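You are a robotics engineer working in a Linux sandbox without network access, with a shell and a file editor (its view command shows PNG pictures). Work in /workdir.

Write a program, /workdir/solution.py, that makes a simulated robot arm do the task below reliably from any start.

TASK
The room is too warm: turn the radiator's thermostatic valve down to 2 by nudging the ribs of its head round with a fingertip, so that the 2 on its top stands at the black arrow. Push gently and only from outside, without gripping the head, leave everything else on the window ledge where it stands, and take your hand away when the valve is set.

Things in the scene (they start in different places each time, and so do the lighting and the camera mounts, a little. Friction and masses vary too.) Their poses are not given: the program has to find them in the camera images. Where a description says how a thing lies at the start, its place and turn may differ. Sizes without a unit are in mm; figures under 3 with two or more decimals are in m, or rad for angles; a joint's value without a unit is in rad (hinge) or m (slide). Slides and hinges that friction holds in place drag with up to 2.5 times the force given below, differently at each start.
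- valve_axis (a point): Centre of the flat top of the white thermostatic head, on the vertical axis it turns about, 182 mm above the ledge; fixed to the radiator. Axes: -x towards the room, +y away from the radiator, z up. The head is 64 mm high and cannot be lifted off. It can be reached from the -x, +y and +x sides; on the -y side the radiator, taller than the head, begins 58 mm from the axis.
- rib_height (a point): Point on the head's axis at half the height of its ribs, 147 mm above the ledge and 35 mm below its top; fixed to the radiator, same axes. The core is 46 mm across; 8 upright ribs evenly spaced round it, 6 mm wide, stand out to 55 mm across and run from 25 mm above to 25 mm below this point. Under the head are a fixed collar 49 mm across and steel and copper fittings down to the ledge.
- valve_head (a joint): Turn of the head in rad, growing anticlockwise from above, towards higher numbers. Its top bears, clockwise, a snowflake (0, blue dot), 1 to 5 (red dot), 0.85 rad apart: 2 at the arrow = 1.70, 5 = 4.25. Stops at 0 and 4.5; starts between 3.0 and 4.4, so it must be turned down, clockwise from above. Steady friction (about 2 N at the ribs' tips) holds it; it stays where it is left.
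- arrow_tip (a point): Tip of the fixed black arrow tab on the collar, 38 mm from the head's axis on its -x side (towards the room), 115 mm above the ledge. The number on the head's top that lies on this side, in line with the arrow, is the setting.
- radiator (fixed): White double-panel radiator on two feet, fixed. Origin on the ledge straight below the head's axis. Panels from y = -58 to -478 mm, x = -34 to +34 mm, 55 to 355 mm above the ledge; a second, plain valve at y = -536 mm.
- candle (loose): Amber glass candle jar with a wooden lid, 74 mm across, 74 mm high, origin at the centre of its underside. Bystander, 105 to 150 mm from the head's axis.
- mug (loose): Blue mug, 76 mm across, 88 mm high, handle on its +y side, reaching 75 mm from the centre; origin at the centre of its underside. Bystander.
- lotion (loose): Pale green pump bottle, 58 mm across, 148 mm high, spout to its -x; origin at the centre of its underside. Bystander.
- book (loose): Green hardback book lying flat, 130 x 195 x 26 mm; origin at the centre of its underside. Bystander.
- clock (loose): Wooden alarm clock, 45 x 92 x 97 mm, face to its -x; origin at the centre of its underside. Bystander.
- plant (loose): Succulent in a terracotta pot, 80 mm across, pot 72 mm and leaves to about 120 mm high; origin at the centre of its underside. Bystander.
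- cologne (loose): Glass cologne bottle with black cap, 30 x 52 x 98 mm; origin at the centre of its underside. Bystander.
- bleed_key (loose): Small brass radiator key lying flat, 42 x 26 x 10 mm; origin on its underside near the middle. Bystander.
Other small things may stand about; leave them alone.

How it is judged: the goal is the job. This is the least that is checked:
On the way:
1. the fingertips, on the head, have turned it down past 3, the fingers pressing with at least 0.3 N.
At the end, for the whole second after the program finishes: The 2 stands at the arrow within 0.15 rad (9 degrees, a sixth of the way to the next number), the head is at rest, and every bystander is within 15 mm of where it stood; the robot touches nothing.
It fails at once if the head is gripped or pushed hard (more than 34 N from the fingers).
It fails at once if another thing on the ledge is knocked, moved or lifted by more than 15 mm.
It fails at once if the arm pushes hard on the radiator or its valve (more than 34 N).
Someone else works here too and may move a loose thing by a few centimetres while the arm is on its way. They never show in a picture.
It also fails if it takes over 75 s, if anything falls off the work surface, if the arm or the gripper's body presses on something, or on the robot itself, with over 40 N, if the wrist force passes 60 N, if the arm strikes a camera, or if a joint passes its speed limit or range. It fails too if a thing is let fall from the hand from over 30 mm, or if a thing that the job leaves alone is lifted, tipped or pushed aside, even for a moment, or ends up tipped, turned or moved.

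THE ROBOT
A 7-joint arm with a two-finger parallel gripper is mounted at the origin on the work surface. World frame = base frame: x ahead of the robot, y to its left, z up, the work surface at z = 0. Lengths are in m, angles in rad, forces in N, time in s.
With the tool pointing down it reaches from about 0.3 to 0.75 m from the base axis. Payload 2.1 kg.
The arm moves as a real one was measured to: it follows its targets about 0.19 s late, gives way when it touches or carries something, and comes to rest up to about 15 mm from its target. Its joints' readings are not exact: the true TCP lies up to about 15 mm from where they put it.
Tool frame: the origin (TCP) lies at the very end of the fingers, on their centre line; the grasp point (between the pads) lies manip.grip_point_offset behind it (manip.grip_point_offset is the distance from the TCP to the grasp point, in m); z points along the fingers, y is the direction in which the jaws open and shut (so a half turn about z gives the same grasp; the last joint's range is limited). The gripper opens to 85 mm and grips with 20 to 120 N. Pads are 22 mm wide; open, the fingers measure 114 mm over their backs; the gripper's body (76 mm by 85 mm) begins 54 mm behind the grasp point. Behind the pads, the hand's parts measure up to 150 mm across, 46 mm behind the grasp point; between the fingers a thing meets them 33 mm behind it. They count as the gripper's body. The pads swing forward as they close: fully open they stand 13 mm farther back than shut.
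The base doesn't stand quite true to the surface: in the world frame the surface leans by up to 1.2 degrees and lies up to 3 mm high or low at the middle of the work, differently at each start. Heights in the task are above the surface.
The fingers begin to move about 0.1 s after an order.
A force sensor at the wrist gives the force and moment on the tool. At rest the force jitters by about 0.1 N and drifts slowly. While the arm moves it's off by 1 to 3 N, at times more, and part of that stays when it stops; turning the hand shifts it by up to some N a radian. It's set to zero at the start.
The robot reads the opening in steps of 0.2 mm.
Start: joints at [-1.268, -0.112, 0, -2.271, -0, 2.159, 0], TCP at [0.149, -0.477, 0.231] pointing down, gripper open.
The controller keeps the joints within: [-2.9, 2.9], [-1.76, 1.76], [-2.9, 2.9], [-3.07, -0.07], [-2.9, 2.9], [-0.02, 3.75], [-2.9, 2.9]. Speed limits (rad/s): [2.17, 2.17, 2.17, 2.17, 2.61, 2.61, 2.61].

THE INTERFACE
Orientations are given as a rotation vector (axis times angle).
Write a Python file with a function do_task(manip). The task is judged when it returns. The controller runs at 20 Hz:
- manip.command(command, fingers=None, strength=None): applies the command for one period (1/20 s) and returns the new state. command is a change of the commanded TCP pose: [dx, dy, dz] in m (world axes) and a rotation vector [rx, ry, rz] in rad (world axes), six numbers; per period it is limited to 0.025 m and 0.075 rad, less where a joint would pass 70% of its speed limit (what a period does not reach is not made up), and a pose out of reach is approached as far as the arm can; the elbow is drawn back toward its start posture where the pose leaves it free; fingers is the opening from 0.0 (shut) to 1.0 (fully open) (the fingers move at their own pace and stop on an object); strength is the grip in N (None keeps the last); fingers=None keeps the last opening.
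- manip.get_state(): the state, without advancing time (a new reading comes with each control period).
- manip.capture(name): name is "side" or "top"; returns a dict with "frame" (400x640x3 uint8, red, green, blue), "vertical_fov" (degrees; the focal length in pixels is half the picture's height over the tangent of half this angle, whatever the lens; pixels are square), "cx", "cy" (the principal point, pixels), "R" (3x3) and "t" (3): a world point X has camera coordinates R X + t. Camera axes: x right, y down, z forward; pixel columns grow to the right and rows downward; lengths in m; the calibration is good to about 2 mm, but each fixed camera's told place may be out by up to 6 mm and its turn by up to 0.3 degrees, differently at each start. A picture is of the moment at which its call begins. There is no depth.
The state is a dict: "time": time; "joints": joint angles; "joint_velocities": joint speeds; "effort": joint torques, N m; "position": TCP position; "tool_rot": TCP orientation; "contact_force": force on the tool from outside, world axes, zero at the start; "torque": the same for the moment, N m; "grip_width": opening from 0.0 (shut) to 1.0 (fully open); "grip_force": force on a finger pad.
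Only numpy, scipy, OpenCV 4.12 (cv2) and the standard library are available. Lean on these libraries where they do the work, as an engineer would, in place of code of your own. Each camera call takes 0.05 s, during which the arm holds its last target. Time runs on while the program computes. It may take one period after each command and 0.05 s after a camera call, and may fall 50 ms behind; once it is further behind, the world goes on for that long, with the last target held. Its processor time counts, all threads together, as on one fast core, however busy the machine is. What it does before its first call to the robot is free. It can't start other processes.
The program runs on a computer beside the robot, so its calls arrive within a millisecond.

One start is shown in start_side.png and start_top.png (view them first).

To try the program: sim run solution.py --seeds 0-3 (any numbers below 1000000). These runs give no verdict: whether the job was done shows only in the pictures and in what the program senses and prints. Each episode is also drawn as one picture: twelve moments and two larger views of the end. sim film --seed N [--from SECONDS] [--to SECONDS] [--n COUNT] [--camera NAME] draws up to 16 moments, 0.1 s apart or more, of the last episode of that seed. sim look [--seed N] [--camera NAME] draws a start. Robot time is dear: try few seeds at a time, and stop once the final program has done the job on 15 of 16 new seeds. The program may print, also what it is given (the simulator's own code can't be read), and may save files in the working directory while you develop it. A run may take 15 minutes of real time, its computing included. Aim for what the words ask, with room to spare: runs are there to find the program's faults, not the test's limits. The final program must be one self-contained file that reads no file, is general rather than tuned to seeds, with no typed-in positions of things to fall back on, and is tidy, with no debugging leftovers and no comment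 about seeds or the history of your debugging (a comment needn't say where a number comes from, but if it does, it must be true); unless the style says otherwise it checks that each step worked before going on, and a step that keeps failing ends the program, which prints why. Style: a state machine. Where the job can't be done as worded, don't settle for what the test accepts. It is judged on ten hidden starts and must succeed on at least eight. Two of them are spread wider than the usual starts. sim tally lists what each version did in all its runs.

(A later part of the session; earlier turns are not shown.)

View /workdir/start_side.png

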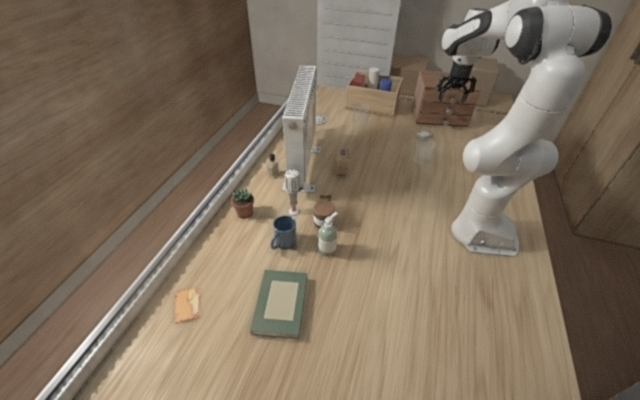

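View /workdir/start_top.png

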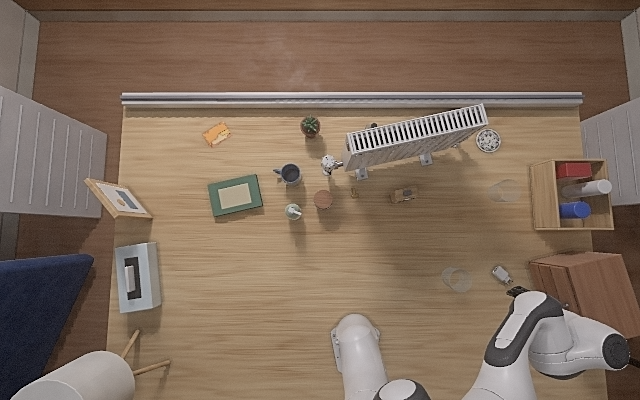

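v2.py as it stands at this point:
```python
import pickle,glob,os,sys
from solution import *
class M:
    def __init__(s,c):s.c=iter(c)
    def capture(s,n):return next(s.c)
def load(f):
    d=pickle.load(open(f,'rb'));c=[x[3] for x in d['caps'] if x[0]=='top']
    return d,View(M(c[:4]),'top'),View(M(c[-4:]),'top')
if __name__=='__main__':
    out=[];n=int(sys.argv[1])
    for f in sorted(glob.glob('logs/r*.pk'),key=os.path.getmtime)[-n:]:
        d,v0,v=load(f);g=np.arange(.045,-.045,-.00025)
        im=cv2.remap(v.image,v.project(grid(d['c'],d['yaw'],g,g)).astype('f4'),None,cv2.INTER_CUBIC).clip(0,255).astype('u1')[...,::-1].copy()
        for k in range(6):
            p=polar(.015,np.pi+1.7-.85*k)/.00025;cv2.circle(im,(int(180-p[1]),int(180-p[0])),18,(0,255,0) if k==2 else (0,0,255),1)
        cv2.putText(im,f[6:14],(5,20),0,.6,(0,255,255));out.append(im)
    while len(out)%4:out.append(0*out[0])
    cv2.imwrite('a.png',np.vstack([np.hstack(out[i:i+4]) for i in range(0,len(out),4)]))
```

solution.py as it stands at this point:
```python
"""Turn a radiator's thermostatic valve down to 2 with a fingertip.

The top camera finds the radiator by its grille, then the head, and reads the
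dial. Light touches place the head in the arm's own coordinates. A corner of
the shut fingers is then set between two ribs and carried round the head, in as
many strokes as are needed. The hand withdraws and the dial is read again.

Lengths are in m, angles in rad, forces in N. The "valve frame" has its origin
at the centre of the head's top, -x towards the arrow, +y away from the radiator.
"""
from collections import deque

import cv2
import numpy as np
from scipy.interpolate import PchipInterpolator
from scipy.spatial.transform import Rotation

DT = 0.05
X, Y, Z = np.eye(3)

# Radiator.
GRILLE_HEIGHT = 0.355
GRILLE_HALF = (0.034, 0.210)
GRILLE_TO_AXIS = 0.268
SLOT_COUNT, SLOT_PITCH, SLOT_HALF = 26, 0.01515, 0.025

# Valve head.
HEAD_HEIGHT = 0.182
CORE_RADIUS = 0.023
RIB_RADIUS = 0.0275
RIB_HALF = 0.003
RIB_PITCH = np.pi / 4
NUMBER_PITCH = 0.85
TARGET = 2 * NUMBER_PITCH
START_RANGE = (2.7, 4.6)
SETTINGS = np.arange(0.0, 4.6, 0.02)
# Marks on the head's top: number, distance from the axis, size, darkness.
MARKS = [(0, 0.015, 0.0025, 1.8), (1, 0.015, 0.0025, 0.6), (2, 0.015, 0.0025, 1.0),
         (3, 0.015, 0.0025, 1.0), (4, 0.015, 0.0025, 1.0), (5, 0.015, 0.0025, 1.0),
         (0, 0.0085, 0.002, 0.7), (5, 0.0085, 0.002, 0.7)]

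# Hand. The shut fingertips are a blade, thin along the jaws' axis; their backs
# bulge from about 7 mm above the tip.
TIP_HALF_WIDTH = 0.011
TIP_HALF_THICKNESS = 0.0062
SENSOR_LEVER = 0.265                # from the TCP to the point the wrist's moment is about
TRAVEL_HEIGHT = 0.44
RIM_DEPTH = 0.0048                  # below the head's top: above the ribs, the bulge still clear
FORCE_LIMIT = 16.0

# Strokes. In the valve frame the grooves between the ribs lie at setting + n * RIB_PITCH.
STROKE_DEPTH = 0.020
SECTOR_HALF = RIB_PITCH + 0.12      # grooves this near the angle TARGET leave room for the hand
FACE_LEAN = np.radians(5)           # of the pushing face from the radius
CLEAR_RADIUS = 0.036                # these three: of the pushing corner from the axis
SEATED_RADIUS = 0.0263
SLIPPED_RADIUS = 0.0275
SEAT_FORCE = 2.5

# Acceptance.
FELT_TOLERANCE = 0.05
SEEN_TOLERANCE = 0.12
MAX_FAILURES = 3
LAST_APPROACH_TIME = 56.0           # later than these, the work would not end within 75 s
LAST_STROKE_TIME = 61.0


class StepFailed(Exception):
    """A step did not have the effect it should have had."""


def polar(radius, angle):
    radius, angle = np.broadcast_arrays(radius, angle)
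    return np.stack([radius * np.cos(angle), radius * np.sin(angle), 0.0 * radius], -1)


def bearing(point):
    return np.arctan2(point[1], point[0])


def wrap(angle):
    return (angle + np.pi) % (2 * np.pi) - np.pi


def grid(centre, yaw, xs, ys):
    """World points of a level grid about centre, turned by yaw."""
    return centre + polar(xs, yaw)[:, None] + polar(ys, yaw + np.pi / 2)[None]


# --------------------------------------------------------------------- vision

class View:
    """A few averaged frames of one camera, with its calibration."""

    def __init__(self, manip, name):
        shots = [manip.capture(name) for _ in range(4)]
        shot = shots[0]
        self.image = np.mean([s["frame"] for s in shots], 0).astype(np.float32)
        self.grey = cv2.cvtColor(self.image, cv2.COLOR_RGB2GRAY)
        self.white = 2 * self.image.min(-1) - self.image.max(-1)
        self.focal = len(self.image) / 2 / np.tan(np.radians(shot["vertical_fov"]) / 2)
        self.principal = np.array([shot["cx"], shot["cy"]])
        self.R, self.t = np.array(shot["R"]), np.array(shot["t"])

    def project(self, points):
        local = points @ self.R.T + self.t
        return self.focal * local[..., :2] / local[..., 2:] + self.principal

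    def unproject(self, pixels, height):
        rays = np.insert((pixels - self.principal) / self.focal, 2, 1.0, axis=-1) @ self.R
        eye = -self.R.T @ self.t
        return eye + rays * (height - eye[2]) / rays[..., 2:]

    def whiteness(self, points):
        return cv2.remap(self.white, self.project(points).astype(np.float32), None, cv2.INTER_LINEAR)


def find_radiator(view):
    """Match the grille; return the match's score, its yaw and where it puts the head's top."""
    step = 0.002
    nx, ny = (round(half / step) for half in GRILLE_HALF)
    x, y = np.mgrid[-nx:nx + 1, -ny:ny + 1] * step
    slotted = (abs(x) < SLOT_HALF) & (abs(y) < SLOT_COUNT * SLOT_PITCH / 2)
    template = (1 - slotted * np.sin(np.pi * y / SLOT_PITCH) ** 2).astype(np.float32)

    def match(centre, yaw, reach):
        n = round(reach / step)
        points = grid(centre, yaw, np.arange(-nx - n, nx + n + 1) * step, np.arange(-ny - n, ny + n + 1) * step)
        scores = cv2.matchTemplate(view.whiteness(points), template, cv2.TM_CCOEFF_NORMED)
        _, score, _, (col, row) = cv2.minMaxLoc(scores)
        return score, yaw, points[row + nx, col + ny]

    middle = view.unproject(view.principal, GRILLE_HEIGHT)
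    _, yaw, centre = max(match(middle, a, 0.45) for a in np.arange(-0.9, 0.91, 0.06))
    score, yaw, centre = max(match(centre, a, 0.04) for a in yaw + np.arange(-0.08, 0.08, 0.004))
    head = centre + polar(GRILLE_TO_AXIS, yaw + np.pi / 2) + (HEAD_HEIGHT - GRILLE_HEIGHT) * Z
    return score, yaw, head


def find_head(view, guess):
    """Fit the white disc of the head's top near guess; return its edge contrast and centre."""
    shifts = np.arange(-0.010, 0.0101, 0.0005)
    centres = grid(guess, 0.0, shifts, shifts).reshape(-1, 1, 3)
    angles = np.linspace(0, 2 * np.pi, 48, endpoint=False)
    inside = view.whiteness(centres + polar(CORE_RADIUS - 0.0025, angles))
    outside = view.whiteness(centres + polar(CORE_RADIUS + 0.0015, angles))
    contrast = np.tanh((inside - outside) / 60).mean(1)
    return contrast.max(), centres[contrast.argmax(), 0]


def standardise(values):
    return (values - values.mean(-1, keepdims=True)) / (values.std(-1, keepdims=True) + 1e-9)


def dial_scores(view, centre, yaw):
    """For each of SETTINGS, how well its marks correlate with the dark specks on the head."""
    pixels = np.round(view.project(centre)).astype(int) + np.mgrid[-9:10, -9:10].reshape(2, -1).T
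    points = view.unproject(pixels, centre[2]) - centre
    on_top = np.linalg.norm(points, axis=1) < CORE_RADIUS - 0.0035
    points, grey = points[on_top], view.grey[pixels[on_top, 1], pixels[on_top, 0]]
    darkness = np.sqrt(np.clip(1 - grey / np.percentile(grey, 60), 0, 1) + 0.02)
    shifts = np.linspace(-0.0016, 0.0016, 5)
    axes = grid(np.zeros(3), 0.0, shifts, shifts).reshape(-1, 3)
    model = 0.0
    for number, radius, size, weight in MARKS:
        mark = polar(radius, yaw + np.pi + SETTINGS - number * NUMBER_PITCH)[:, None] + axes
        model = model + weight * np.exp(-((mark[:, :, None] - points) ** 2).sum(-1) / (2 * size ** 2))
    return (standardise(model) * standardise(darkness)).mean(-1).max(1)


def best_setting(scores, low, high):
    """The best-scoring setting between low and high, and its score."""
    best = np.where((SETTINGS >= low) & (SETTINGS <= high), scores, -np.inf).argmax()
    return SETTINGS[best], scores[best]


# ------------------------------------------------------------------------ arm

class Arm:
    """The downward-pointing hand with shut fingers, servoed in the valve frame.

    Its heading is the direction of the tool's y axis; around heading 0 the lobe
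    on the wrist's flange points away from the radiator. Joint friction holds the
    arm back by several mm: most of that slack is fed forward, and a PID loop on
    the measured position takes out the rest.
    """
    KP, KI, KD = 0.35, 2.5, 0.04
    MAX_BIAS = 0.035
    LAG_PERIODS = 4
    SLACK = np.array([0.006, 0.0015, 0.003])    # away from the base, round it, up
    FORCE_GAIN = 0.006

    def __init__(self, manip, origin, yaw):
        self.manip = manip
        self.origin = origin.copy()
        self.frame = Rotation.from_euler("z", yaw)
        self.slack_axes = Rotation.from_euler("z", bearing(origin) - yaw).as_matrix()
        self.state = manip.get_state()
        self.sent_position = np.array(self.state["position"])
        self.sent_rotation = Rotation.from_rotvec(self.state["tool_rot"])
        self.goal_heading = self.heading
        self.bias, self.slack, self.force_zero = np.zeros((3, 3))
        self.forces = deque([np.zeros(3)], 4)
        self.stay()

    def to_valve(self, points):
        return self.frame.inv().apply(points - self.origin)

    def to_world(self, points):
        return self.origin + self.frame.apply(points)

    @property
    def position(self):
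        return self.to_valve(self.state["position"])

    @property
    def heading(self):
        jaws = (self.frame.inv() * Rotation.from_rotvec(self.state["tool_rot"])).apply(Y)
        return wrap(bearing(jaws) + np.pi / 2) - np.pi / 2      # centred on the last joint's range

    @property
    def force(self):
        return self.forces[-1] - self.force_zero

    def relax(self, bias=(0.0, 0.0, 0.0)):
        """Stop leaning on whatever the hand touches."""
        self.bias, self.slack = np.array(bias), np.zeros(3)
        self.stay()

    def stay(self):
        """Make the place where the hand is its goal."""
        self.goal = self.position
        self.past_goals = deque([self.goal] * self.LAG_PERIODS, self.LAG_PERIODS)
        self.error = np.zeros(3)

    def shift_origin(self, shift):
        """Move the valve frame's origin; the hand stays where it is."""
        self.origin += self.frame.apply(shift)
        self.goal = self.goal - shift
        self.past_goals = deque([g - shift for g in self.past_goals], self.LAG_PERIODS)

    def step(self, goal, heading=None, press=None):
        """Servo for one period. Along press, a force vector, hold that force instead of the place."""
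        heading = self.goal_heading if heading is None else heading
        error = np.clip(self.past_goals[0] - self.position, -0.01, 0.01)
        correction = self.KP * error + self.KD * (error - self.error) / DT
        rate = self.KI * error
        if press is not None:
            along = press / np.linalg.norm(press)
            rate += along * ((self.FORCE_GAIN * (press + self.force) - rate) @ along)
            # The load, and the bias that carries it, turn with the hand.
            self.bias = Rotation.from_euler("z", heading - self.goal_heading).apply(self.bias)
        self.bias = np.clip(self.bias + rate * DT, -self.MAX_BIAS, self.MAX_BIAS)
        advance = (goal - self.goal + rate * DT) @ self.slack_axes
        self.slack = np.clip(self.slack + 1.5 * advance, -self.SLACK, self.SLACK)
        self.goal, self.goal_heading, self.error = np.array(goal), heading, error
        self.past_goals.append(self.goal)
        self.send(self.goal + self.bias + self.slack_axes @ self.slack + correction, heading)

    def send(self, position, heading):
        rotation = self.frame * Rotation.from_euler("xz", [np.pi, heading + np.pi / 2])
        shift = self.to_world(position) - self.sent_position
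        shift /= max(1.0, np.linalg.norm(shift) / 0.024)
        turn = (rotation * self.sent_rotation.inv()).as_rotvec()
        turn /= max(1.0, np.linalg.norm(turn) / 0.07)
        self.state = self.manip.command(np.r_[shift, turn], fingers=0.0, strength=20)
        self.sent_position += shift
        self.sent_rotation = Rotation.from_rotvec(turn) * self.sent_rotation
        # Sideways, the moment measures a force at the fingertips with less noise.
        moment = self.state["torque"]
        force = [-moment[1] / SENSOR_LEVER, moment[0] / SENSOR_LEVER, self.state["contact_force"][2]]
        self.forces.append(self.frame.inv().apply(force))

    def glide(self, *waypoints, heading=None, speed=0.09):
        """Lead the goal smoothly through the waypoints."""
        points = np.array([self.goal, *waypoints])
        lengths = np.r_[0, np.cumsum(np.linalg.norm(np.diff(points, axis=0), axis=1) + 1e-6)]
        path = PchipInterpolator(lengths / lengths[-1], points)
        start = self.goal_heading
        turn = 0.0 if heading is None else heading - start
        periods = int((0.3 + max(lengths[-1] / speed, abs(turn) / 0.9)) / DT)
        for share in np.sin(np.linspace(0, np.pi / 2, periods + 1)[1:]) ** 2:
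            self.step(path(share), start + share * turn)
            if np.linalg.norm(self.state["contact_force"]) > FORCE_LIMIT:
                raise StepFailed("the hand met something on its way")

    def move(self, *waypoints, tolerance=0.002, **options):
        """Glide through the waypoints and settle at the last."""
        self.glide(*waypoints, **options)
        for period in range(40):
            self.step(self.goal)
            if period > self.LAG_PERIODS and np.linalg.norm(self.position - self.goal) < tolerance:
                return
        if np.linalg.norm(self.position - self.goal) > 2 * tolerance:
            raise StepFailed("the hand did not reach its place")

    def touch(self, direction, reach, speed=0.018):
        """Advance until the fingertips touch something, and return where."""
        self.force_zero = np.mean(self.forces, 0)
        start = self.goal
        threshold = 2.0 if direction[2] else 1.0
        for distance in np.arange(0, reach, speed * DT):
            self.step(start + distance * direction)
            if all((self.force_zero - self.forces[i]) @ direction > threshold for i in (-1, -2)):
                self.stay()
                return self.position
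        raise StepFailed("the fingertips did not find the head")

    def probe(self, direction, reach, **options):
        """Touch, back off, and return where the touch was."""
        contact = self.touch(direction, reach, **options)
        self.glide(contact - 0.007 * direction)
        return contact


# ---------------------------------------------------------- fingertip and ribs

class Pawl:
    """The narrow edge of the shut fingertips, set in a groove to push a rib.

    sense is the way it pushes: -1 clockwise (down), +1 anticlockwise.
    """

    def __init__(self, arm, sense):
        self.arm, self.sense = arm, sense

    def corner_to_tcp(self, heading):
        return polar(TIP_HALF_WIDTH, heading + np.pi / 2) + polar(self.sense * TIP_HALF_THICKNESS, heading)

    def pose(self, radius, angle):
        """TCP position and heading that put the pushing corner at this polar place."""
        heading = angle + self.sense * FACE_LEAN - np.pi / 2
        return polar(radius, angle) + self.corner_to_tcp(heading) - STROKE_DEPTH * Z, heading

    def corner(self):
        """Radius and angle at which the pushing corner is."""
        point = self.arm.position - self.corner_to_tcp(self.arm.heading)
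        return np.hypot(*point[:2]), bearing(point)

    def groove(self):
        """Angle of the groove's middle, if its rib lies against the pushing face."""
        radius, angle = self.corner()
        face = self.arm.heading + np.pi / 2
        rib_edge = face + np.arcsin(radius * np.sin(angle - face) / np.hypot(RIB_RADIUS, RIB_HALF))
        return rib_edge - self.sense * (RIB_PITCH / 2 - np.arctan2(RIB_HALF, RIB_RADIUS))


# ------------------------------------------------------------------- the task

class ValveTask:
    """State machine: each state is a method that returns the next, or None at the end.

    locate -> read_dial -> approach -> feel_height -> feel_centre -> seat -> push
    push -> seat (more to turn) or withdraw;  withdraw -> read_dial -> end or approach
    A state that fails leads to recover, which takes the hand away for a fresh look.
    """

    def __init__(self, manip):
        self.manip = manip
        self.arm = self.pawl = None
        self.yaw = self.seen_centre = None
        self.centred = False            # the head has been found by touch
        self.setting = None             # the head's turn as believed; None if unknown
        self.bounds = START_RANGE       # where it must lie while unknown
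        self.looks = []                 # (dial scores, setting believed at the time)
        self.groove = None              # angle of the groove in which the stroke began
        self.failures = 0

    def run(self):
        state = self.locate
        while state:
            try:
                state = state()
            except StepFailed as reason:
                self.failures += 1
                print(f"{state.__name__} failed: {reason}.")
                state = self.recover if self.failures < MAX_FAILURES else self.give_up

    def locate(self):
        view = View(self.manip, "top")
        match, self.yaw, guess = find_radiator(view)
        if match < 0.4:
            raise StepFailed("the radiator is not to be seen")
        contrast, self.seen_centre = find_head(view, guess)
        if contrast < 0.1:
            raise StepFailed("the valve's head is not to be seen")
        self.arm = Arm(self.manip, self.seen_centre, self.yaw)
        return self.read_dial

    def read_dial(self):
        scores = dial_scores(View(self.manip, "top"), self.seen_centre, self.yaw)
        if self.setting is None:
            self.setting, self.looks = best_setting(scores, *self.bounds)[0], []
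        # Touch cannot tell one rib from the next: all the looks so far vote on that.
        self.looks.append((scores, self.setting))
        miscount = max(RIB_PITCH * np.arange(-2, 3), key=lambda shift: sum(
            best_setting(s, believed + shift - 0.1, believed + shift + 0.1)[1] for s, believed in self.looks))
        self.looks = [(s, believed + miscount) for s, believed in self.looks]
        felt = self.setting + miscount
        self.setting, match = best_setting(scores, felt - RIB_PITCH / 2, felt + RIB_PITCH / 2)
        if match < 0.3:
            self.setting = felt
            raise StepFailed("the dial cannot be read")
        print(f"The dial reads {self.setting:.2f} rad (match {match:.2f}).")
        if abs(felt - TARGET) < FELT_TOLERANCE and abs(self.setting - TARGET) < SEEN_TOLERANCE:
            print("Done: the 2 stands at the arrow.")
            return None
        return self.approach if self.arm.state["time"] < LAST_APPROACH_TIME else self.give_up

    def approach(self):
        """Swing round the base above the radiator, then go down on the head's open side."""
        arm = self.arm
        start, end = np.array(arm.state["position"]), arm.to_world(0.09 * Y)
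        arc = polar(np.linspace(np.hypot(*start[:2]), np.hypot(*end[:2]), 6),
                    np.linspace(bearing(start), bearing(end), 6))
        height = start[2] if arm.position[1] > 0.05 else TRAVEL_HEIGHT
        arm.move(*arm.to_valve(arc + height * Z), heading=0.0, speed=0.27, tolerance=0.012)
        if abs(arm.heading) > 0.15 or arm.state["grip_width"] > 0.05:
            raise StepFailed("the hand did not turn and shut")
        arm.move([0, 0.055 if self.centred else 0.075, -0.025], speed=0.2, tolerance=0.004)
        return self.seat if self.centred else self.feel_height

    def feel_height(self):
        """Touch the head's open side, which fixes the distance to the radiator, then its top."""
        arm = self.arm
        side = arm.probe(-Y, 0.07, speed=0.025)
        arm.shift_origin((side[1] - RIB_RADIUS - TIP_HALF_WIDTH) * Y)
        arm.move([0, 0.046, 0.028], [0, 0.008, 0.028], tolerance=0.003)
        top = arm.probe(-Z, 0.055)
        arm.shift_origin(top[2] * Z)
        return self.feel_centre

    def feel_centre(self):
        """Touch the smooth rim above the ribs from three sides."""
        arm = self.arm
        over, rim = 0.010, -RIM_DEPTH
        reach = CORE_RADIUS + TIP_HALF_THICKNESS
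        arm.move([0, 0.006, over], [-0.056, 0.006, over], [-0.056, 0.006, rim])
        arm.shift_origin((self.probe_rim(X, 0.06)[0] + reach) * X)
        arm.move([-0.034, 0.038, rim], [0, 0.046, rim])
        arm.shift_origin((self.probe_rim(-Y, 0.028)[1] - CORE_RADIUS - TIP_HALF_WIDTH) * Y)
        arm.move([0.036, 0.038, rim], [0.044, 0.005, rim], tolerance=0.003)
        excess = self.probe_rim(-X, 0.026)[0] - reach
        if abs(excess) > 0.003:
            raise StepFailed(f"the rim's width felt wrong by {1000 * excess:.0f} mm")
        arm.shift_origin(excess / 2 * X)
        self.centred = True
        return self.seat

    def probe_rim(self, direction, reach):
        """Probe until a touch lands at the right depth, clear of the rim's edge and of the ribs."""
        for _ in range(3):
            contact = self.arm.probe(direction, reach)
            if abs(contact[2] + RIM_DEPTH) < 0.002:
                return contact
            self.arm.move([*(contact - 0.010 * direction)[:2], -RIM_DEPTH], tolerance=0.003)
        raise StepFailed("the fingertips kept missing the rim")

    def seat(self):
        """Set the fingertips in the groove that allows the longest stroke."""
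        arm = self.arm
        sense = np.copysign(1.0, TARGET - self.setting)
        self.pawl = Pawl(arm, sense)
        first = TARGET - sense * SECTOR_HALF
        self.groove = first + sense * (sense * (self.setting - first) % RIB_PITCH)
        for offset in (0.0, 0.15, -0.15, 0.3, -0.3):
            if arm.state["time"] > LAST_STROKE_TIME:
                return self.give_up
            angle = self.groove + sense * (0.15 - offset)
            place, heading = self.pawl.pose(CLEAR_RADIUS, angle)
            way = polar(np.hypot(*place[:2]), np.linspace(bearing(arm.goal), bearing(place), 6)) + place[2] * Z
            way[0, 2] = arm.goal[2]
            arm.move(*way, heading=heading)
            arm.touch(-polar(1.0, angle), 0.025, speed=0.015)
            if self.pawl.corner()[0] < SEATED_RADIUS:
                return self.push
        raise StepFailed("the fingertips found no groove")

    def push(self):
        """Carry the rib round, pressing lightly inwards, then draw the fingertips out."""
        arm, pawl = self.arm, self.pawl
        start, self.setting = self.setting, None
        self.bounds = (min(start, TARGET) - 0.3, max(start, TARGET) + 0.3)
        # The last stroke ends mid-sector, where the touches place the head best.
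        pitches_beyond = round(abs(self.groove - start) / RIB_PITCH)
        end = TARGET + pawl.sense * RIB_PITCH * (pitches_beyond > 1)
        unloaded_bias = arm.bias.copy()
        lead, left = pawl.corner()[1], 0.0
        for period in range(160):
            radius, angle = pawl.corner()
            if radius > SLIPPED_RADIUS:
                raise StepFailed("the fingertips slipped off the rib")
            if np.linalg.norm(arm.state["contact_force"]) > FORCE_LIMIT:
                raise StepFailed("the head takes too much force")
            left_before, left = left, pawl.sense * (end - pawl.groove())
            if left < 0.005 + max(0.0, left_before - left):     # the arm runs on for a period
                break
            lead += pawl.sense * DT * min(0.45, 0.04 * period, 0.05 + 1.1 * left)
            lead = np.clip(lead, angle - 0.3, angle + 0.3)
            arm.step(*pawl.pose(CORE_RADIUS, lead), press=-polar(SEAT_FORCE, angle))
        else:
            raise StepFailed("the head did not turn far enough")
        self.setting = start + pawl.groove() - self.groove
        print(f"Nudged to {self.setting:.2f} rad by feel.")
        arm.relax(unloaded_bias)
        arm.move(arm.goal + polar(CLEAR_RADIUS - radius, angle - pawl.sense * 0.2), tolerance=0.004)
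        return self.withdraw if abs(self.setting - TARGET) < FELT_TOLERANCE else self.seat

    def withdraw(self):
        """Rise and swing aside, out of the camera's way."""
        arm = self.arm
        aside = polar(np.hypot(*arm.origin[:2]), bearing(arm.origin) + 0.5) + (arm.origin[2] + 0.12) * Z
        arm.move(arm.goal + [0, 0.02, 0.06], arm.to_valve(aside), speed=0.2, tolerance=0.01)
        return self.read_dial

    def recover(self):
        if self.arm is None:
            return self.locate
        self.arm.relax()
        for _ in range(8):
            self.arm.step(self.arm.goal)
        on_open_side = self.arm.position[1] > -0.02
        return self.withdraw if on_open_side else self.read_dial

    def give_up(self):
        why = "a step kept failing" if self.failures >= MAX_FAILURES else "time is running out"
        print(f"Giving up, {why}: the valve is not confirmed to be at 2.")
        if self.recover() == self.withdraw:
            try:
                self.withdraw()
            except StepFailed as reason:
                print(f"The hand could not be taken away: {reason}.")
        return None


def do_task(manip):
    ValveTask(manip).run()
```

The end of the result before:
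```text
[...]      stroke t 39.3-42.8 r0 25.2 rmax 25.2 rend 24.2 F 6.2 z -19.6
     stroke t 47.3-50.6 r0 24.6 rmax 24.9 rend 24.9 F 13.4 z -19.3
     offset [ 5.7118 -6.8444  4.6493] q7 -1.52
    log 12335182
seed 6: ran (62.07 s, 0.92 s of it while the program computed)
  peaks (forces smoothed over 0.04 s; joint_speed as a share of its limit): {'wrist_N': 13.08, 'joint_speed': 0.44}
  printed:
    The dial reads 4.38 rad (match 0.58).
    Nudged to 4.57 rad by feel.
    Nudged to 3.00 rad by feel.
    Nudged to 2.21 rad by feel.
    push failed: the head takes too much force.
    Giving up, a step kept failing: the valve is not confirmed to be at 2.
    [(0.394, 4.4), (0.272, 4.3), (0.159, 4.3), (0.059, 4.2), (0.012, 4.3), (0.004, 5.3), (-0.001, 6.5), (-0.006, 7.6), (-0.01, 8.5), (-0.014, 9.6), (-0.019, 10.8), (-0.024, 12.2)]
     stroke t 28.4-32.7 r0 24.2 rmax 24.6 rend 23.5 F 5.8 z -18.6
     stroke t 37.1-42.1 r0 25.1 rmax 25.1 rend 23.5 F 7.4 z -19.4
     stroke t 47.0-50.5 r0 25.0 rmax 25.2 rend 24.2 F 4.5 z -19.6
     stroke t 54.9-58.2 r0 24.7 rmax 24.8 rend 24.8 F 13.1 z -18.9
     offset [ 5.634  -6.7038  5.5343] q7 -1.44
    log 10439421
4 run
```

```bash
cd /workdir; python3 - <<'E'
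s=open('solution.py').read()
s=s.replace('''        first = TARGET - sense * SECTOR_HALF
        self.groove = first + sense * (sense * (self.setting - first) % RIB_PITCH)
''','''        outside = max(0.0, abs(self.setting - TARGET) - SECTOR_HALF)
        self.groove = self.setting + sense * RIB_PITCH * np.ceil(outside / RIB_PITCH)
''')
open('solution.py','w').write(s)
E
mkdir -p keep0; cp logs/r12875424.pk logs/r12857094.pk logs/r12335182.pk logs/r10439421.pk keep0/
cat > v3.py <<'E'
from v2 import *
def rep(n,v,c,yaw,lo,hi):
    S=dial_scores(v,c,yaw);q,m=best_setting(S,lo,hi)
    o=np.where((abs(SETTINGS-q)>.4)&(SETTINGS>=lo)&(SETTINGS<=hi),S,-1);print(n,'q %.2f m %.2f  rival %.2f at %.2f'%(q,m,o.max(),SETTINGS[o.argmax()]))
for f in glob.glob('data/*.pk'):
    v=View(M(pickle.load(open(f,'rb'))['top']),'top');s,yaw,g=find_radiator(v);e,c=find_head(v,g);rep(f+' %.2f %.2f'%(s,e),v,c,yaw,*START_RANGE)
for f in glob.glob('keep/*.pk'):
    d,v0,v=load(f);rep(f,v,d['c'],d['yaw'],0,3.4)
E
python3 v3.py
for e in 0.785:2 -0.785:4 0.27:3 -0.27:0; do cat > x4.py <<E
_rd=ValveTask.read_dial
def read_dial(self):
    first=not self.centred;n=_rd(self)
    if first: self.setting+=${e%:*};self.looks=[]
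    return n
ValveTask.read_dial=read_dial
E
echo INJECT $e; cat solution.py devtail.py x4.py > dev.py; sim run dev.py --seeds ${e#*:} | grep -v drawn; done
```

```text
data/c10571679.pk 0.72 0.75 q 3.92 m 0.75  rival 0.42 at 3.10
data/c12370444.pk 0.72 0.72 q 3.44 m 0.70  rival 0.27 at 4.30
data/c13451559.pk 0.74 0.75 q 4.02 m 0.74  rival 0.33 at 3.16
data/c09760270.pk 0.71 0.67 q 3.72 m 0.69  rival 0.32 at 2.90
data/c13857860.pk 0.70 0.34 q 3.42 m 0.68  rival 0.27 at 4.30
data/c13221363.pk 0.76 0.67 q 3.10 m 0.62  rival 0.13 at 3.84
data/c11705482.pk 0.70 0.78 q 4.16 m 0.78  rival 0.33 at 3.30
data/c11368495.pk 0.74 0.51 q 3.48 m 0.56  rival 0.17 at 4.26
data/c10439421.pk 0.73 0.67 q 4.38 m 0.59  rival 0.39 at 2.70
data/c09202135.pk 0.68 0.78 q 4.24 m 0.67  rival 0.19 at 3.38
data/c13958660.pk 0.76 0.73 q 3.22 m 0.67  rival 0.20 at 4.08
data/c12335182.pk 0.68 0.72 q 3.12 m 0.67  rival 0.25 at 3.98
data/c13171626.pk 0.65 0.63 q 3.82 m 0.73  rival 0.21 at 2.90
data/c12857094.pk 0.72 0.78 q 3.86 m 0.66  rival 0.17 at 2.88
data/c12875424.pk 0.74 0.70 q 3.12 m 0.72  rival 0.28 at 3.98
data/c10482458.pk 0.74 0.80 q 3.82 m 0.56  rival 0.28 at 2.94
keep/r11705482.pk q 1.72 m 0.59  rival 0.26 at 3.40
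keep/r13857860.pk q 1.70 m 0.83  rival 0.50 at 0.00
keep/r12875424.pk q 1.60 m 0.78  rival 0.51 at 3.40
keep/r10482458.pk q 1.70 m 0.60  rival 0.37 at 0.84
keep/r12857094.pk q 1.66 m 0.61  rival 0.30 at 3.40
keep/r12335182.pk q 1.64 m 0.60  rival 0.38 at 3.40
INJECT 0.785:2
seed 2: ran (63.92 s, 1.32 s of it while the program computed)
  peaks (forces smoothed over 0.04 s; joint_speed as a share of its limit): {'wrist_N': 6.9, 'joint_speed': 0.47}
  printed:
    The dial reads 3.82 rad (match 0.57).
    Nudged to 3.28 rad by feel.
    Nudged to 2.49 rad by feel.
    Nudged to 1.71 rad by feel.
    The dial reads 0.94 rad (match 0.55).
    Nudged to 1.69 rad by feel.
    The dial reads 1.74 rad (match 0.66).
    Done: the 2 stands at the arrow.
     stroke t 27.5-32.0 r0 24.3 rmax 24.4 rend 24.0 F 5.1 z -19.7
     stroke t 36.6-40.0 r0 24.9 rmax 25.0 rend 24.2 F 7.3 z -18.3
     stroke t 43.8-47.1 r0 24.2 rmax 24.5 rend 24.2 F 6.3 z -18.9
     stroke t 56.2-59.4 r0 24.0 rmax 24.3 rend 24.1 F 4.9 z -19.8
     offset [-3.8765 -9.5422  3.3686] q7 -2.26
    log 10482458
1 run
INJECT -0.785:4
seed 4: ran (52.73 s, 0.97 s of it while the program computed)
  peaks (forces smoothed over 0.04 s; joint_speed as a share of its limit): {'wrist_N': 7.31, 'joint_speed': 0.42}
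  printed:
    The dial reads 3.86 rad (match 0.66).
    Nudged to 2.51 rad by feel.
    Nudged to 1.70 rad by feel.
    The dial reads 2.48 rad (match 0.70).
    Nudged to 1.71 rad by feel.
    The dial reads 1.66 rad (match 0.62).
    Done: the 2 stands at the arrow.
     stroke t 28.1-30.1 r0 24.3 rmax 24.6 rend 24.3 F 6.9 z -20.1
     stroke t 33.6-37.2 r0 24.4 rmax 24.7 rend 24.4 F 7.6 z -19.4
     stroke t 45.8-48.3 r0 24.3 rmax 25.0 rend 24.6 F 7.1 z -20.2
     offset [ 7.3192 -7.1982  5.8804] q7 -2.22
    log 12857094
1 run
INJECT 0.27:3
seed 3: ran (47.84 s, 0.94 s of it while the program computed)
  peaks (forces smoothed over 0.04 s; joint_speed as a share of its limit): {'wrist_N': 7.07, 'joint_speed': 0.43}
  printed:
    The dial reads 3.12 rad (match 0.73).
    Nudged to 2.49 rad by feel.
    Nudged to 1.71 rad by feel.
    The dial reads 1.72 rad (match 0.77).
    Done: the 2 stands at the arrow.
     stroke t 33.1-36.4 r0 25.3 rmax 25.5 rend 24.2 F 6.1 z -19.6
     stroke t 40.1-43.5 r0 23.9 rmax 24.3 rend 24.1 F 6.4 z -19.1
     offset [ 1.2522 -3.6363  2.7485] q7 -2.6
    log 12875424
1 run
INJECT -0.27:0
seed 0: ran (46.65 s, 1.25 s of it while the program computed)
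  peaks (forces smoothed over 0.04 s; joint_speed as a share of its limit): {'wrist_N': 7.98, 'joint_speed': 0.46}
  printed:
    The dial reads 4.16 rad (match 0.78).
    Nudged to 2.50 rad by feel.
    Nudged to 1.71 rad by feel.
    The dial reads 1.70 rad (match 0.62).
    Done: the 2 stands at the arrow.
     stroke t 29.0-33.8 r0 24.1 rmax 24.6 rend 24.1 F 7.2 z -20.2
     stroke t 38.6-42.1 r0 25.0 rmax 25.0 rend 24.3 F 8.8 z -18.3
     offset [-3.1472 -9.6113  5.1111] q7 -2.04
    log 11705482
1 run
```

```bash
cd /workdir; sed -i 's/RIB_PITCH + 0.12      #/RIB_PITCH + 0.07      #/' solution.py; sed -n 1,75p solution.py; sed -n '/def seat/,$p' solution.py; sim run solution.py --seeds 100-107
```

```text
"""Turn a radiator's thermostatic valve down to 2 with a fingertip.

The top camera finds the radiator by its grille, then the head, and reads the
dial. Light touches place the head in the arm's own coordinates. A corner of
the shut fingers is then set between two ribs and carried round the head, in as
many strokes as are needed. The hand withdraws and the dial is read again.

Lengths are in m, angles in rad, forces in N. The "valve frame" has its origin
at the centre of the head's top, -x towards the arrow, +y away from the radiator.
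"""
from collections import deque

import cv2
import numpy as np
from scipy.interpolate import PchipInterpolator
from scipy.spatial.transform import Rotation

DT = 0.05
X, Y, Z = np.eye(3)

# Radiator.
GRILLE_HEIGHT = 0.355
GRILLE_HALF = (0.034, 0.210)
GRILLE_TO_AXIS = 0.268
SLOT_COUNT, SLOT_PITCH, SLOT_HALF = 26, 0.01515, 0.025

# Valve head.
HEAD_HEIGHT = 0.182
CORE_RADIUS = 0.023
RIB_RADIUS = 0.0275
RIB_HALF = 0.003
RIB_PITCH = np.pi / 4
NUMBER_PITCH = 0.85
TARGET = 2 * NUMBER_PITCH
START_RANGE = (2.7, 4.6)
SETTINGS = np.arange(0.0, 4.6, 0.02)
# Marks on the head's top: number, distance from the axis, size, darkness.
MARKS = [(0, 0.015, 0.0025, 1.8), (1, 0.015, 0.0025, 0.6), (2, 0.015, 0.0025, 1.0),
         (3, 0.015, 0.0025, 1.0), (4, 0.015, 0.0025, 1.0), (5, 0.015, 0.0025, 1.0),
         (0, 0.0085, 0.002, 0.7), (5, 0.0085, 0.002, 0.7)]

# Hand. The shut fingertips are a blade, thin along the jaws' axis; their backs
# bulge from about 7 mm above the tip.
TIP_HALF_WIDTH = 0.011
TIP_HALF_THICKNESS = 0.0062
SENSOR_LEVER = 0.265                # from the TCP to the point the wrist's moment is about
TRAVEL_HEIGHT = 0.44
RIM_DEPTH = 0.0048                  # below the head's top: above the ribs, the bulge still clear
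FORCE_LIMIT = 16.0

# Strokes. In the valve frame the grooves between the ribs lie at setting + n * RIB_PITCH.
STROKE_DEPTH = 0.020
SECTOR_HALF = RIB_PITCH + 0.07      # grooves this near the angle TARGET leave room for the hand
FACE_LEAN = np.radians(5)           # of the pushing face from the radius
CLEAR_RADIUS = 0.036                # these three: of the pushing corner from the axis
SEATED_RADIUS = 0.0263
SLIPPED_RADIUS = 0.0275
SEAT_FORCE = 2.5

# Acceptance.
FELT_TOLERANCE = 0.05
SEEN_TOLERANCE = 0.12
MAX_FAILURES = 3
LAST_APPROACH_TIME = 56.0           # later than these, the work would not end within 75 s
LAST_STROKE_TIME = 61.0


class StepFailed(Exception):
    """A step did not have the effect it should have had."""


def polar(radius, angle):
    radius, angle = np.broadcast_arrays(radius, angle)
    return np.stack([radius * np.cos(angle), radius * np.sin(angle), 0.0 * radius], -1)

    def seat(self):
        """Set the fingertips in the groove that allows the longest stroke."""
        arm = self.arm
        sense = np.copysign(1.0, TARGET - self.setting)
        self.pawl = Pawl(arm, sense)
        outside = max(0.0, abs(self.setting - TARGET) - SECTOR_HALF)
        self.groove = self.setting + sense * RIB_PITCH * np.ceil(outside / RIB_PITCH)
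        for offset in (0.0, 0.15, -0.15, 0.3, -0.3):
            if arm.state["time"] > LAST_STROKE_TIME:
                return self.give_up
            angle = self.groove + sense * (0.15 - offset)
            place, heading = self.pawl.pose(CLEAR_RADIUS, angle)
            way = polar(np.hypot(*place[:2]), np.linspace(bearing(arm.goal), bearing(place), 6)) + place[2] * Z
            way[0, 2] = arm.goal[2]
            arm.move(*way, heading=heading)
            arm.touch(-polar(1.0, angle), 0.025, speed=0.015)
            if self.pawl.corner()[0] < SEATED_RADIUS:
                return self.push
        raise StepFailed("the fingertips found no groove")

    def push(self):
        """Carry the rib round, pressing lightly inwards, then draw the fingertips out."""
        arm, pawl = self.arm, self.pawl
        start, self.setting = self.setting, None
        self.bounds = (min(start, TARGET) - 0.3, max(start, TARGET) + 0.3)
        # The last stroke ends mid-sector, where the touches place the head best.
        pitches_beyond = round(abs(self.groove - start) / RIB_PITCH)
        end = TARGET + pawl.sense * RIB_PITCH * (pitches_beyond > 1)
        unloaded_bias = arm.bias.copy()
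        lead, left = pawl.corner()[1], 0.0
        for period in range(160):
            radius, angle = pawl.corner()
            if radius > SLIPPED_RADIUS:
                raise StepFailed("the fingertips slipped off the rib")
            if np.linalg.norm(arm.state["contact_force"]) > FORCE_LIMIT:
                raise StepFailed("the head takes too much force")
            left_before, left = left, pawl.sense * (end - pawl.groove())
            if left < 0.005 + max(0.0, left_before - left):     # the arm runs on for a period
                break
            lead += pawl.sense * DT * min(0.45, 0.04 * period, 0.05 + 1.1 * left)
            lead = np.clip(lead, angle - 0.3, angle + 0.3)
            arm.step(*pawl.pose(CORE_RADIUS, lead), press=-polar(SEAT_FORCE, angle))
        else:
            raise StepFailed("the head did not turn far enough")
        self.setting = start + pawl.groove() - self.groove
        print(f"Nudged to {self.setting:.2f} rad by feel.")
        arm.relax(unloaded_bias)
        arm.move(arm.goal + polar(CLEAR_RADIUS - radius, angle - pawl.sense * 0.2), tolerance=0.004)
        return self.withdraw if abs(self.setting - TARGET) < FELT_TOLERANCE else self.seat

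    def withdraw(self):
        """Rise and swing aside, out of the camera's way."""
        arm = self.arm
        aside = polar(np.hypot(*arm.origin[:2]), bearing(arm.origin) + 0.5) + (arm.origin[2] + 0.12) * Z
        arm.move(arm.goal + [0, 0.02, 0.06], arm.to_valve(aside), speed=0.2, tolerance=0.01)
        return self.read_dial

    def recover(self):
        if self.arm is None:
            return self.locate
        self.arm.relax()
        for _ in range(8):
            self.arm.step(self.arm.goal)
        on_open_side = self.arm.position[1] > -0.02
        return self.withdraw if on_open_side else self.read_dial

    def give_up(self):
        why = "a step kept failing" if self.failures >= MAX_FAILURES else "time is running out"
        print(f"Giving up, {why}: the valve is not confirmed to be at 2.")
        if self.recover() == self.withdraw:
            try:
                self.withdraw()
            except StepFailed as reason:
                print(f"The hand could not be taken away: {reason}.")
        return None


def do_task(manip):
    ValveTask(manip).run()
seed 100: ran (51.28 s, 0.98 s of it while the program computed)
  peaks (forces smoothed over 0.04 s; joint_speed as a share of its limit): {'wrist_N': 5.83, 'joint_speed': 0.46}
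  printed:
    The dial reads 4.38 rad (match 0.68).
    Nudged to 3.28 rad by feel.
    Nudged to 2.49 rad by feel.
    Nudged to 1.71 rad by feel.
    The dial reads 1.68 rad (match 0.50).
    Done: the 2 stands at the arrow.
seed 101: ran (43.38 s, 1.03 s of it while the program computed)
  peaks (forces smoothed over 0.04 s; joint_speed as a share of its limit): {'wrist_N': 6.54, 'joint_speed': 0.47}
  printed:
    The dial reads 3.42 rad (match 0.71).
    Nudged to 2.49 rad by feel.
    Nudged to 1.71 rad by feel.
    The dial reads 1.72 rad (match 0.68).
    Done: the 2 stands at the arrow.
seed 102: ran (45.75 s, 1.0 s of it while the program computed)
  peaks (forces smoothed over 0.04 s; joint_speed as a share of its limit): {'wrist_N': 6.17, 'joint_speed': 0.45}
  printed:
    The dial reads 3.98 rad (match 0.74).
    Nudged to 2.49 rad by feel.
    Nudged to 1.71 rad by feel.
    The dial reads 1.72 rad (match 0.70).
    Done: the 2 stands at the arrow.
seed 103: ran (51.33 s, 1.02 s of it while the program computed)
  peaks (forces smoothed over 0.04 s; joint_speed as a share of its limit): {'wrist_N': 7.32, 'joint_speed': 0.46}
  printed:
    The dial reads 4.22 rad (match 0.74).
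    Nudged to 3.28 rad by feel.
    Nudged to 2.49 rad by feel.
    Nudged to 1.71 rad by feel.
    The dial reads 1.72 rad (match 0.78).
    Done: the 2 stands at the arrow.
seed 104: ran (45.02 s, 0.97 s of it while the program computed)
  peaks (forces smoothed over 0.04 s; joint_speed as a share of its limit): {'wrist_N': 7.27, 'joint_speed': 0.45}
  printed:
    The dial reads 3.54 rad (match 0.72).
    Nudged to 2.49 rad by feel.
    Nudged to 1.71 rad by feel.
    The dial reads 1.74 rad (match 0.64).
    Done: the 2 stands at the arrow.
seed 105: ran (43.93 s, 0.97 s of it while the program computed)
  peaks (forces smoothed over 0.04 s; joint_speed as a share of its limit): {'wrist_N': 5.79, 'joint_speed': 0.46}
  printed:
    The dial reads 3.56 rad (match 0.70).
    Nudged to 2.50 rad by feel.
    Nudged to 1.71 rad by feel.
    The dial reads 1.72 rad (match 0.62).
    Done: the 2 stands at the arrow.
seed 106: ran (52.33 s, 1.02 s of it while the program computed)
  peaks (forces smoothed over 0.04 s; joint_speed as a share of its limit): {'wrist_N': 5.97, 'joint_speed': 0.47}
  printed:
    The dial reads 4.34 rad (match 0.68).
    Nudged to 3.28 rad by feel.
    Nudged to 2.49 rad by feel.
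    Nudged to 1.71 rad by feel.
    The dial reads 1.70 rad (match 0.68).
    Done: the 2 stands at the arrow.
seed 107: ran (44.68 s, 0.97 s of it while the program computed)
  peaks (forces smoothed over 0.04 s; joint_speed as a share of its limit): {'wrist_N': 6.8, 'joint_speed': 0.45}
  printed:
    The dial reads 3.70 rad (match 0.74).
    Nudged to 2.49 rad by feel.
    Nudged to 1.71 rad by feel.
    The dial reads 1.70 rad (match 0.51).
    Done: the 2 stands at the arrow.
seed 100 drawn, picture: /workdir/pics/film_49_100.png
seed 101 drawn, picture: /workdir/pics/film_49_101.png
seed 102 drawn, picture: /workdir/pics/film_49_102.png
seed 103 drawn, picture: /workdir/pics/film_49_103.png
seed 104 drawn, picture: /workdir/pics/film_49_104.png
seed 105 drawn, picture: /workdir/pics/film_49_105.png
seed 106 drawn, picture: /workdir/pics/film_49_106.png
seed 107 drawn, picture: /workdir/pics/film_49_107.png
8 run
```

```bash
cd /workdir; sim run solution.py --seeds 108-115 | grep -v Nudged; sim tally; cp pics/film_*_115.png a.png
```

View /workdir/a.png

```text
seed 108: ran (44.3 s, 1.0 s of it while the program computed)
  peaks (forces smoothed over 0.04 s; joint_speed as a share of its limit): {'wrist_N': 6.5, 'joint_speed': 0.42}
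  printed:
    The dial reads 3.34 rad (match 0.71).
    The dial reads 1.72 rad (match 0.77).
    Done: the 2 stands at the arrow.
seed 109: ran (45.85 s, 1.0 s of it while the program computed)
  peaks (forces smoothed over 0.04 s; joint_speed as a share of its limit): {'wrist_N': 6.31, 'joint_speed': 0.45}
  printed:
    The dial reads 3.86 rad (match 0.73).
    The dial reads 1.74 rad (match 0.64).
    Done: the 2 stands at the arrow.
seed 110: ran (44.11 s, 1.06 s of it while the program computed)
  peaks (forces smoothed over 0.04 s; joint_speed as a share of its limit): {'wrist_N': 6.73, 'joint_speed': 0.43}
  printed:
    The dial reads 3.34 rad (match 0.80).
    The dial reads 1.76 rad (match 0.63).
    Done: the 2 stands at the arrow.
seed 111: ran (44.27 s, 1.02 s of it while the program computed)
  peaks (forces smoothed over 0.04 s; joint_speed as a share of its limit): {'wrist_N': 6.72, 'joint_speed': 0.47}
  printed:
    The dial reads 4.08 rad (match 0.76).
    The dial reads 1.72 rad (match 0.74).
    Done: the 2 stands at the arrow.
seed 112: ran (42.19 s, 1.04 s of it while the program computed)
  peaks (forces smoothed over 0.04 s; joint_speed as a share of its limit): {'wrist_N': 7.99, 'joint_speed': 0.43}
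  printed:
    The dial reads 3.10 rad (match 0.77).
    The dial reads 1.78 rad (match 0.49).
    Done: the 2 stands at the arrow.
seed 113: ran (42.83 s, 1.03 s of it while the program computed)
  peaks (forces smoothed over 0.04 s; joint_speed as a share of its limit): {'wrist_N': 6.45, 'joint_speed': 0.48}
  printed:
    The dial reads 3.66 rad (match 0.79).
    The dial reads 1.72 rad (match 0.70).
    Done: the 2 stands at the arrow.
seed 114: ran (43.78 s, 0.97 s of it while the program computed)
  peaks (forces smoothed over 0.04 s; joint_speed as a share of its limit): {'wrist_N': 6.28, 'joint_speed': 0.45}
  printed:
    The dial reads 3.90 rad (match 0.77).
    The dial reads 1.70 rad (match 0.65).
    Done: the 2 stands at the arrow.
seed 115: ran (42.43 s, 0.98 s of it while the program computed)
  peaks (forces smoothed over 0.04 s; joint_speed as a share of its limit): {'wrist_N': 6.03, 'joint_speed': 0.41}
  printed:
    The dial reads 2.98 rad (match 0.71).
    The dial reads 1.72 rad (match 0.73).
    Done: the 2 stands at the arrow.
seed 108 drawn, picture: /workdir/pics/film_57_108.png
seed 109 drawn, picture: /workdir/pics/film_57_109.png
seed 110 drawn, picture: /workdir/pics/film_57_110.png
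seed 111 drawn, picture: /workdir/pics/film_57_111.png
seed 112 drawn, picture: /workdir/pics/film_57_112.png
seed 113 drawn, picture: /workdir/pics/film_57_113.png
seed 114 drawn, picture: /workdir/pics/film_57_114.png
seed 115 drawn, picture: /workdir/pics/film_57_115.png
8 run
versions 1-4: 18 runs
version 5, dev.py: 1 runs, on seeds 0; peak wrist force 9 N, highest fall 0 mm, largest shift of a thing to be left alone 0 mm
version 6, dev.py: 1 runs, on seeds 0; peak wrist force 5 N, highest fall 0 mm, largest shift of a thing to be left alone 0 mm
version 7, dev.py: 1 runs, on seeds 0; peak wrist force 5 N, highest fall 0 mm, largest shift of a thing to be left alone 0 mm
version 8, dev.py: 3 runs, on seeds 0-2; peak wrist force 23 N, highest fall 0 mm, largest shift of a thing to be left alone 0 mm
version 9, dev.py: 3 runs, on seeds 0-2; peak wrist force 25 N, highest fall 0 mm, largest shift of a thing to be left alone 0 mm
version 10, dev.py: 6 runs, on seeds 0-5; peak wrist force 9 N, highest fall 0 mm, largest shift of a thing to be left alone 0 mm
version 11, dev.py: 4 runs, on seeds 3-6; peak wrist force 14 N, highest fall 0 mm, largest shift of a thing to be left alone 0 mm
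version 12, dev.py: 1 runs, on seeds 2; peak wrist force 7 N, highest fall 0 mm, largest shift of a thing to be left alone 0 mm
version 13, dev.py: 1 runs, on seeds 4; peak wrist force 7 N, highest fall 0 mm, largest shift of a thing to be left alone 0 mm
version 14, dev.py: 1 runs, on seeds 3; peak wrist force 7 N, highest fall 0 mm, largest shift of a thing to be left alone 0 mm
version 15, dev.py: 1 runs, on seeds 0; peak wrist force 8 N, highest fall 0 mm, largest shift of a thing to be left alone 0 mm
version 16, solution.py as it stands: 16 runs, on seeds 100-115; peak wrist force 8 N, highest fall 0 mm, largest shift of a thing to be left alone 0 mm
```

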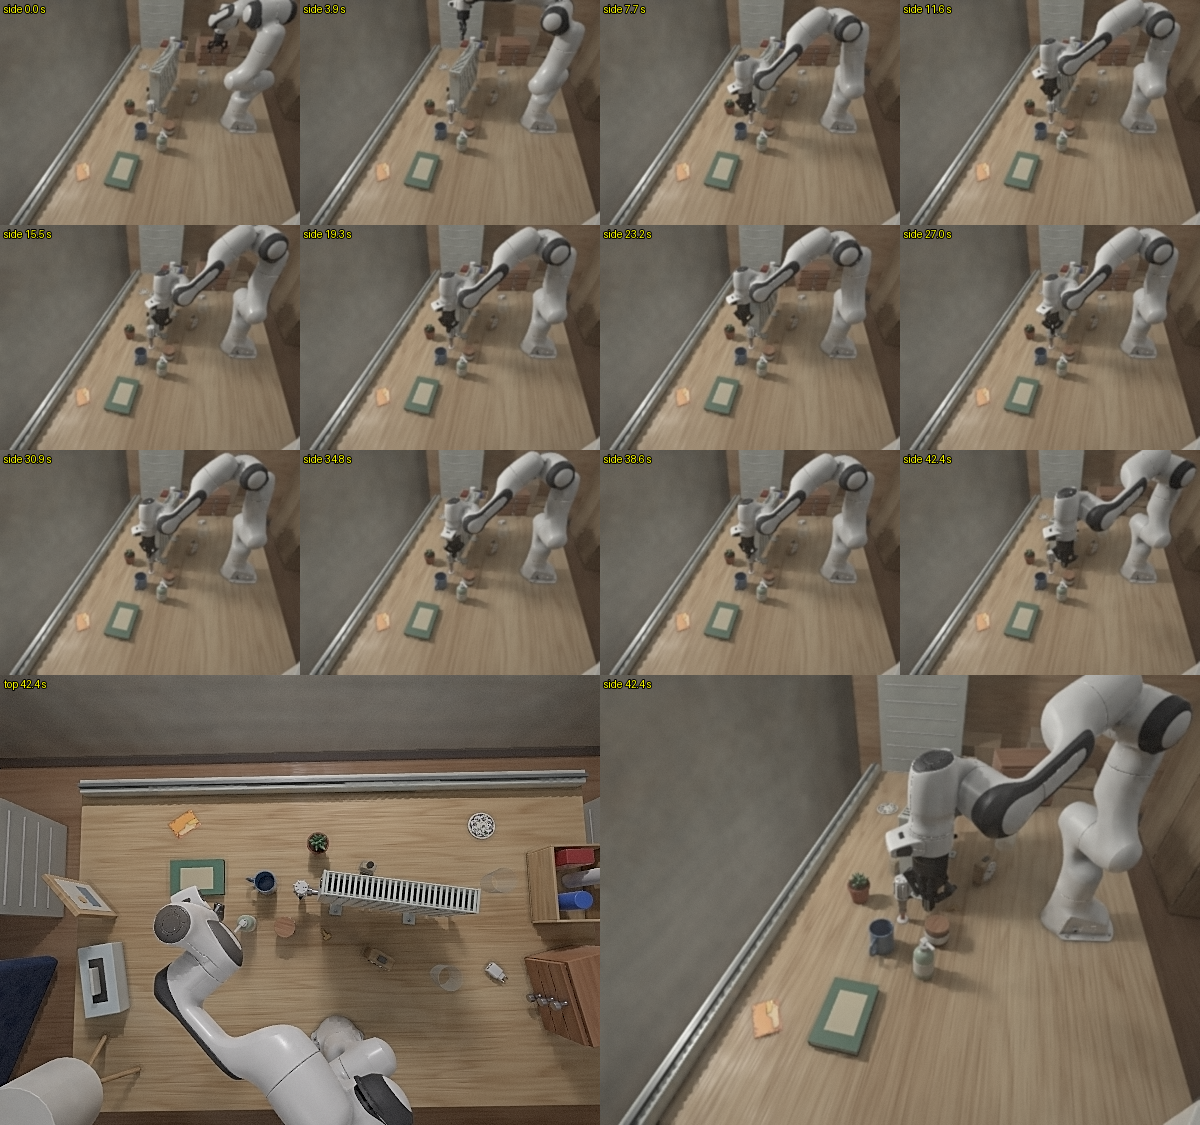

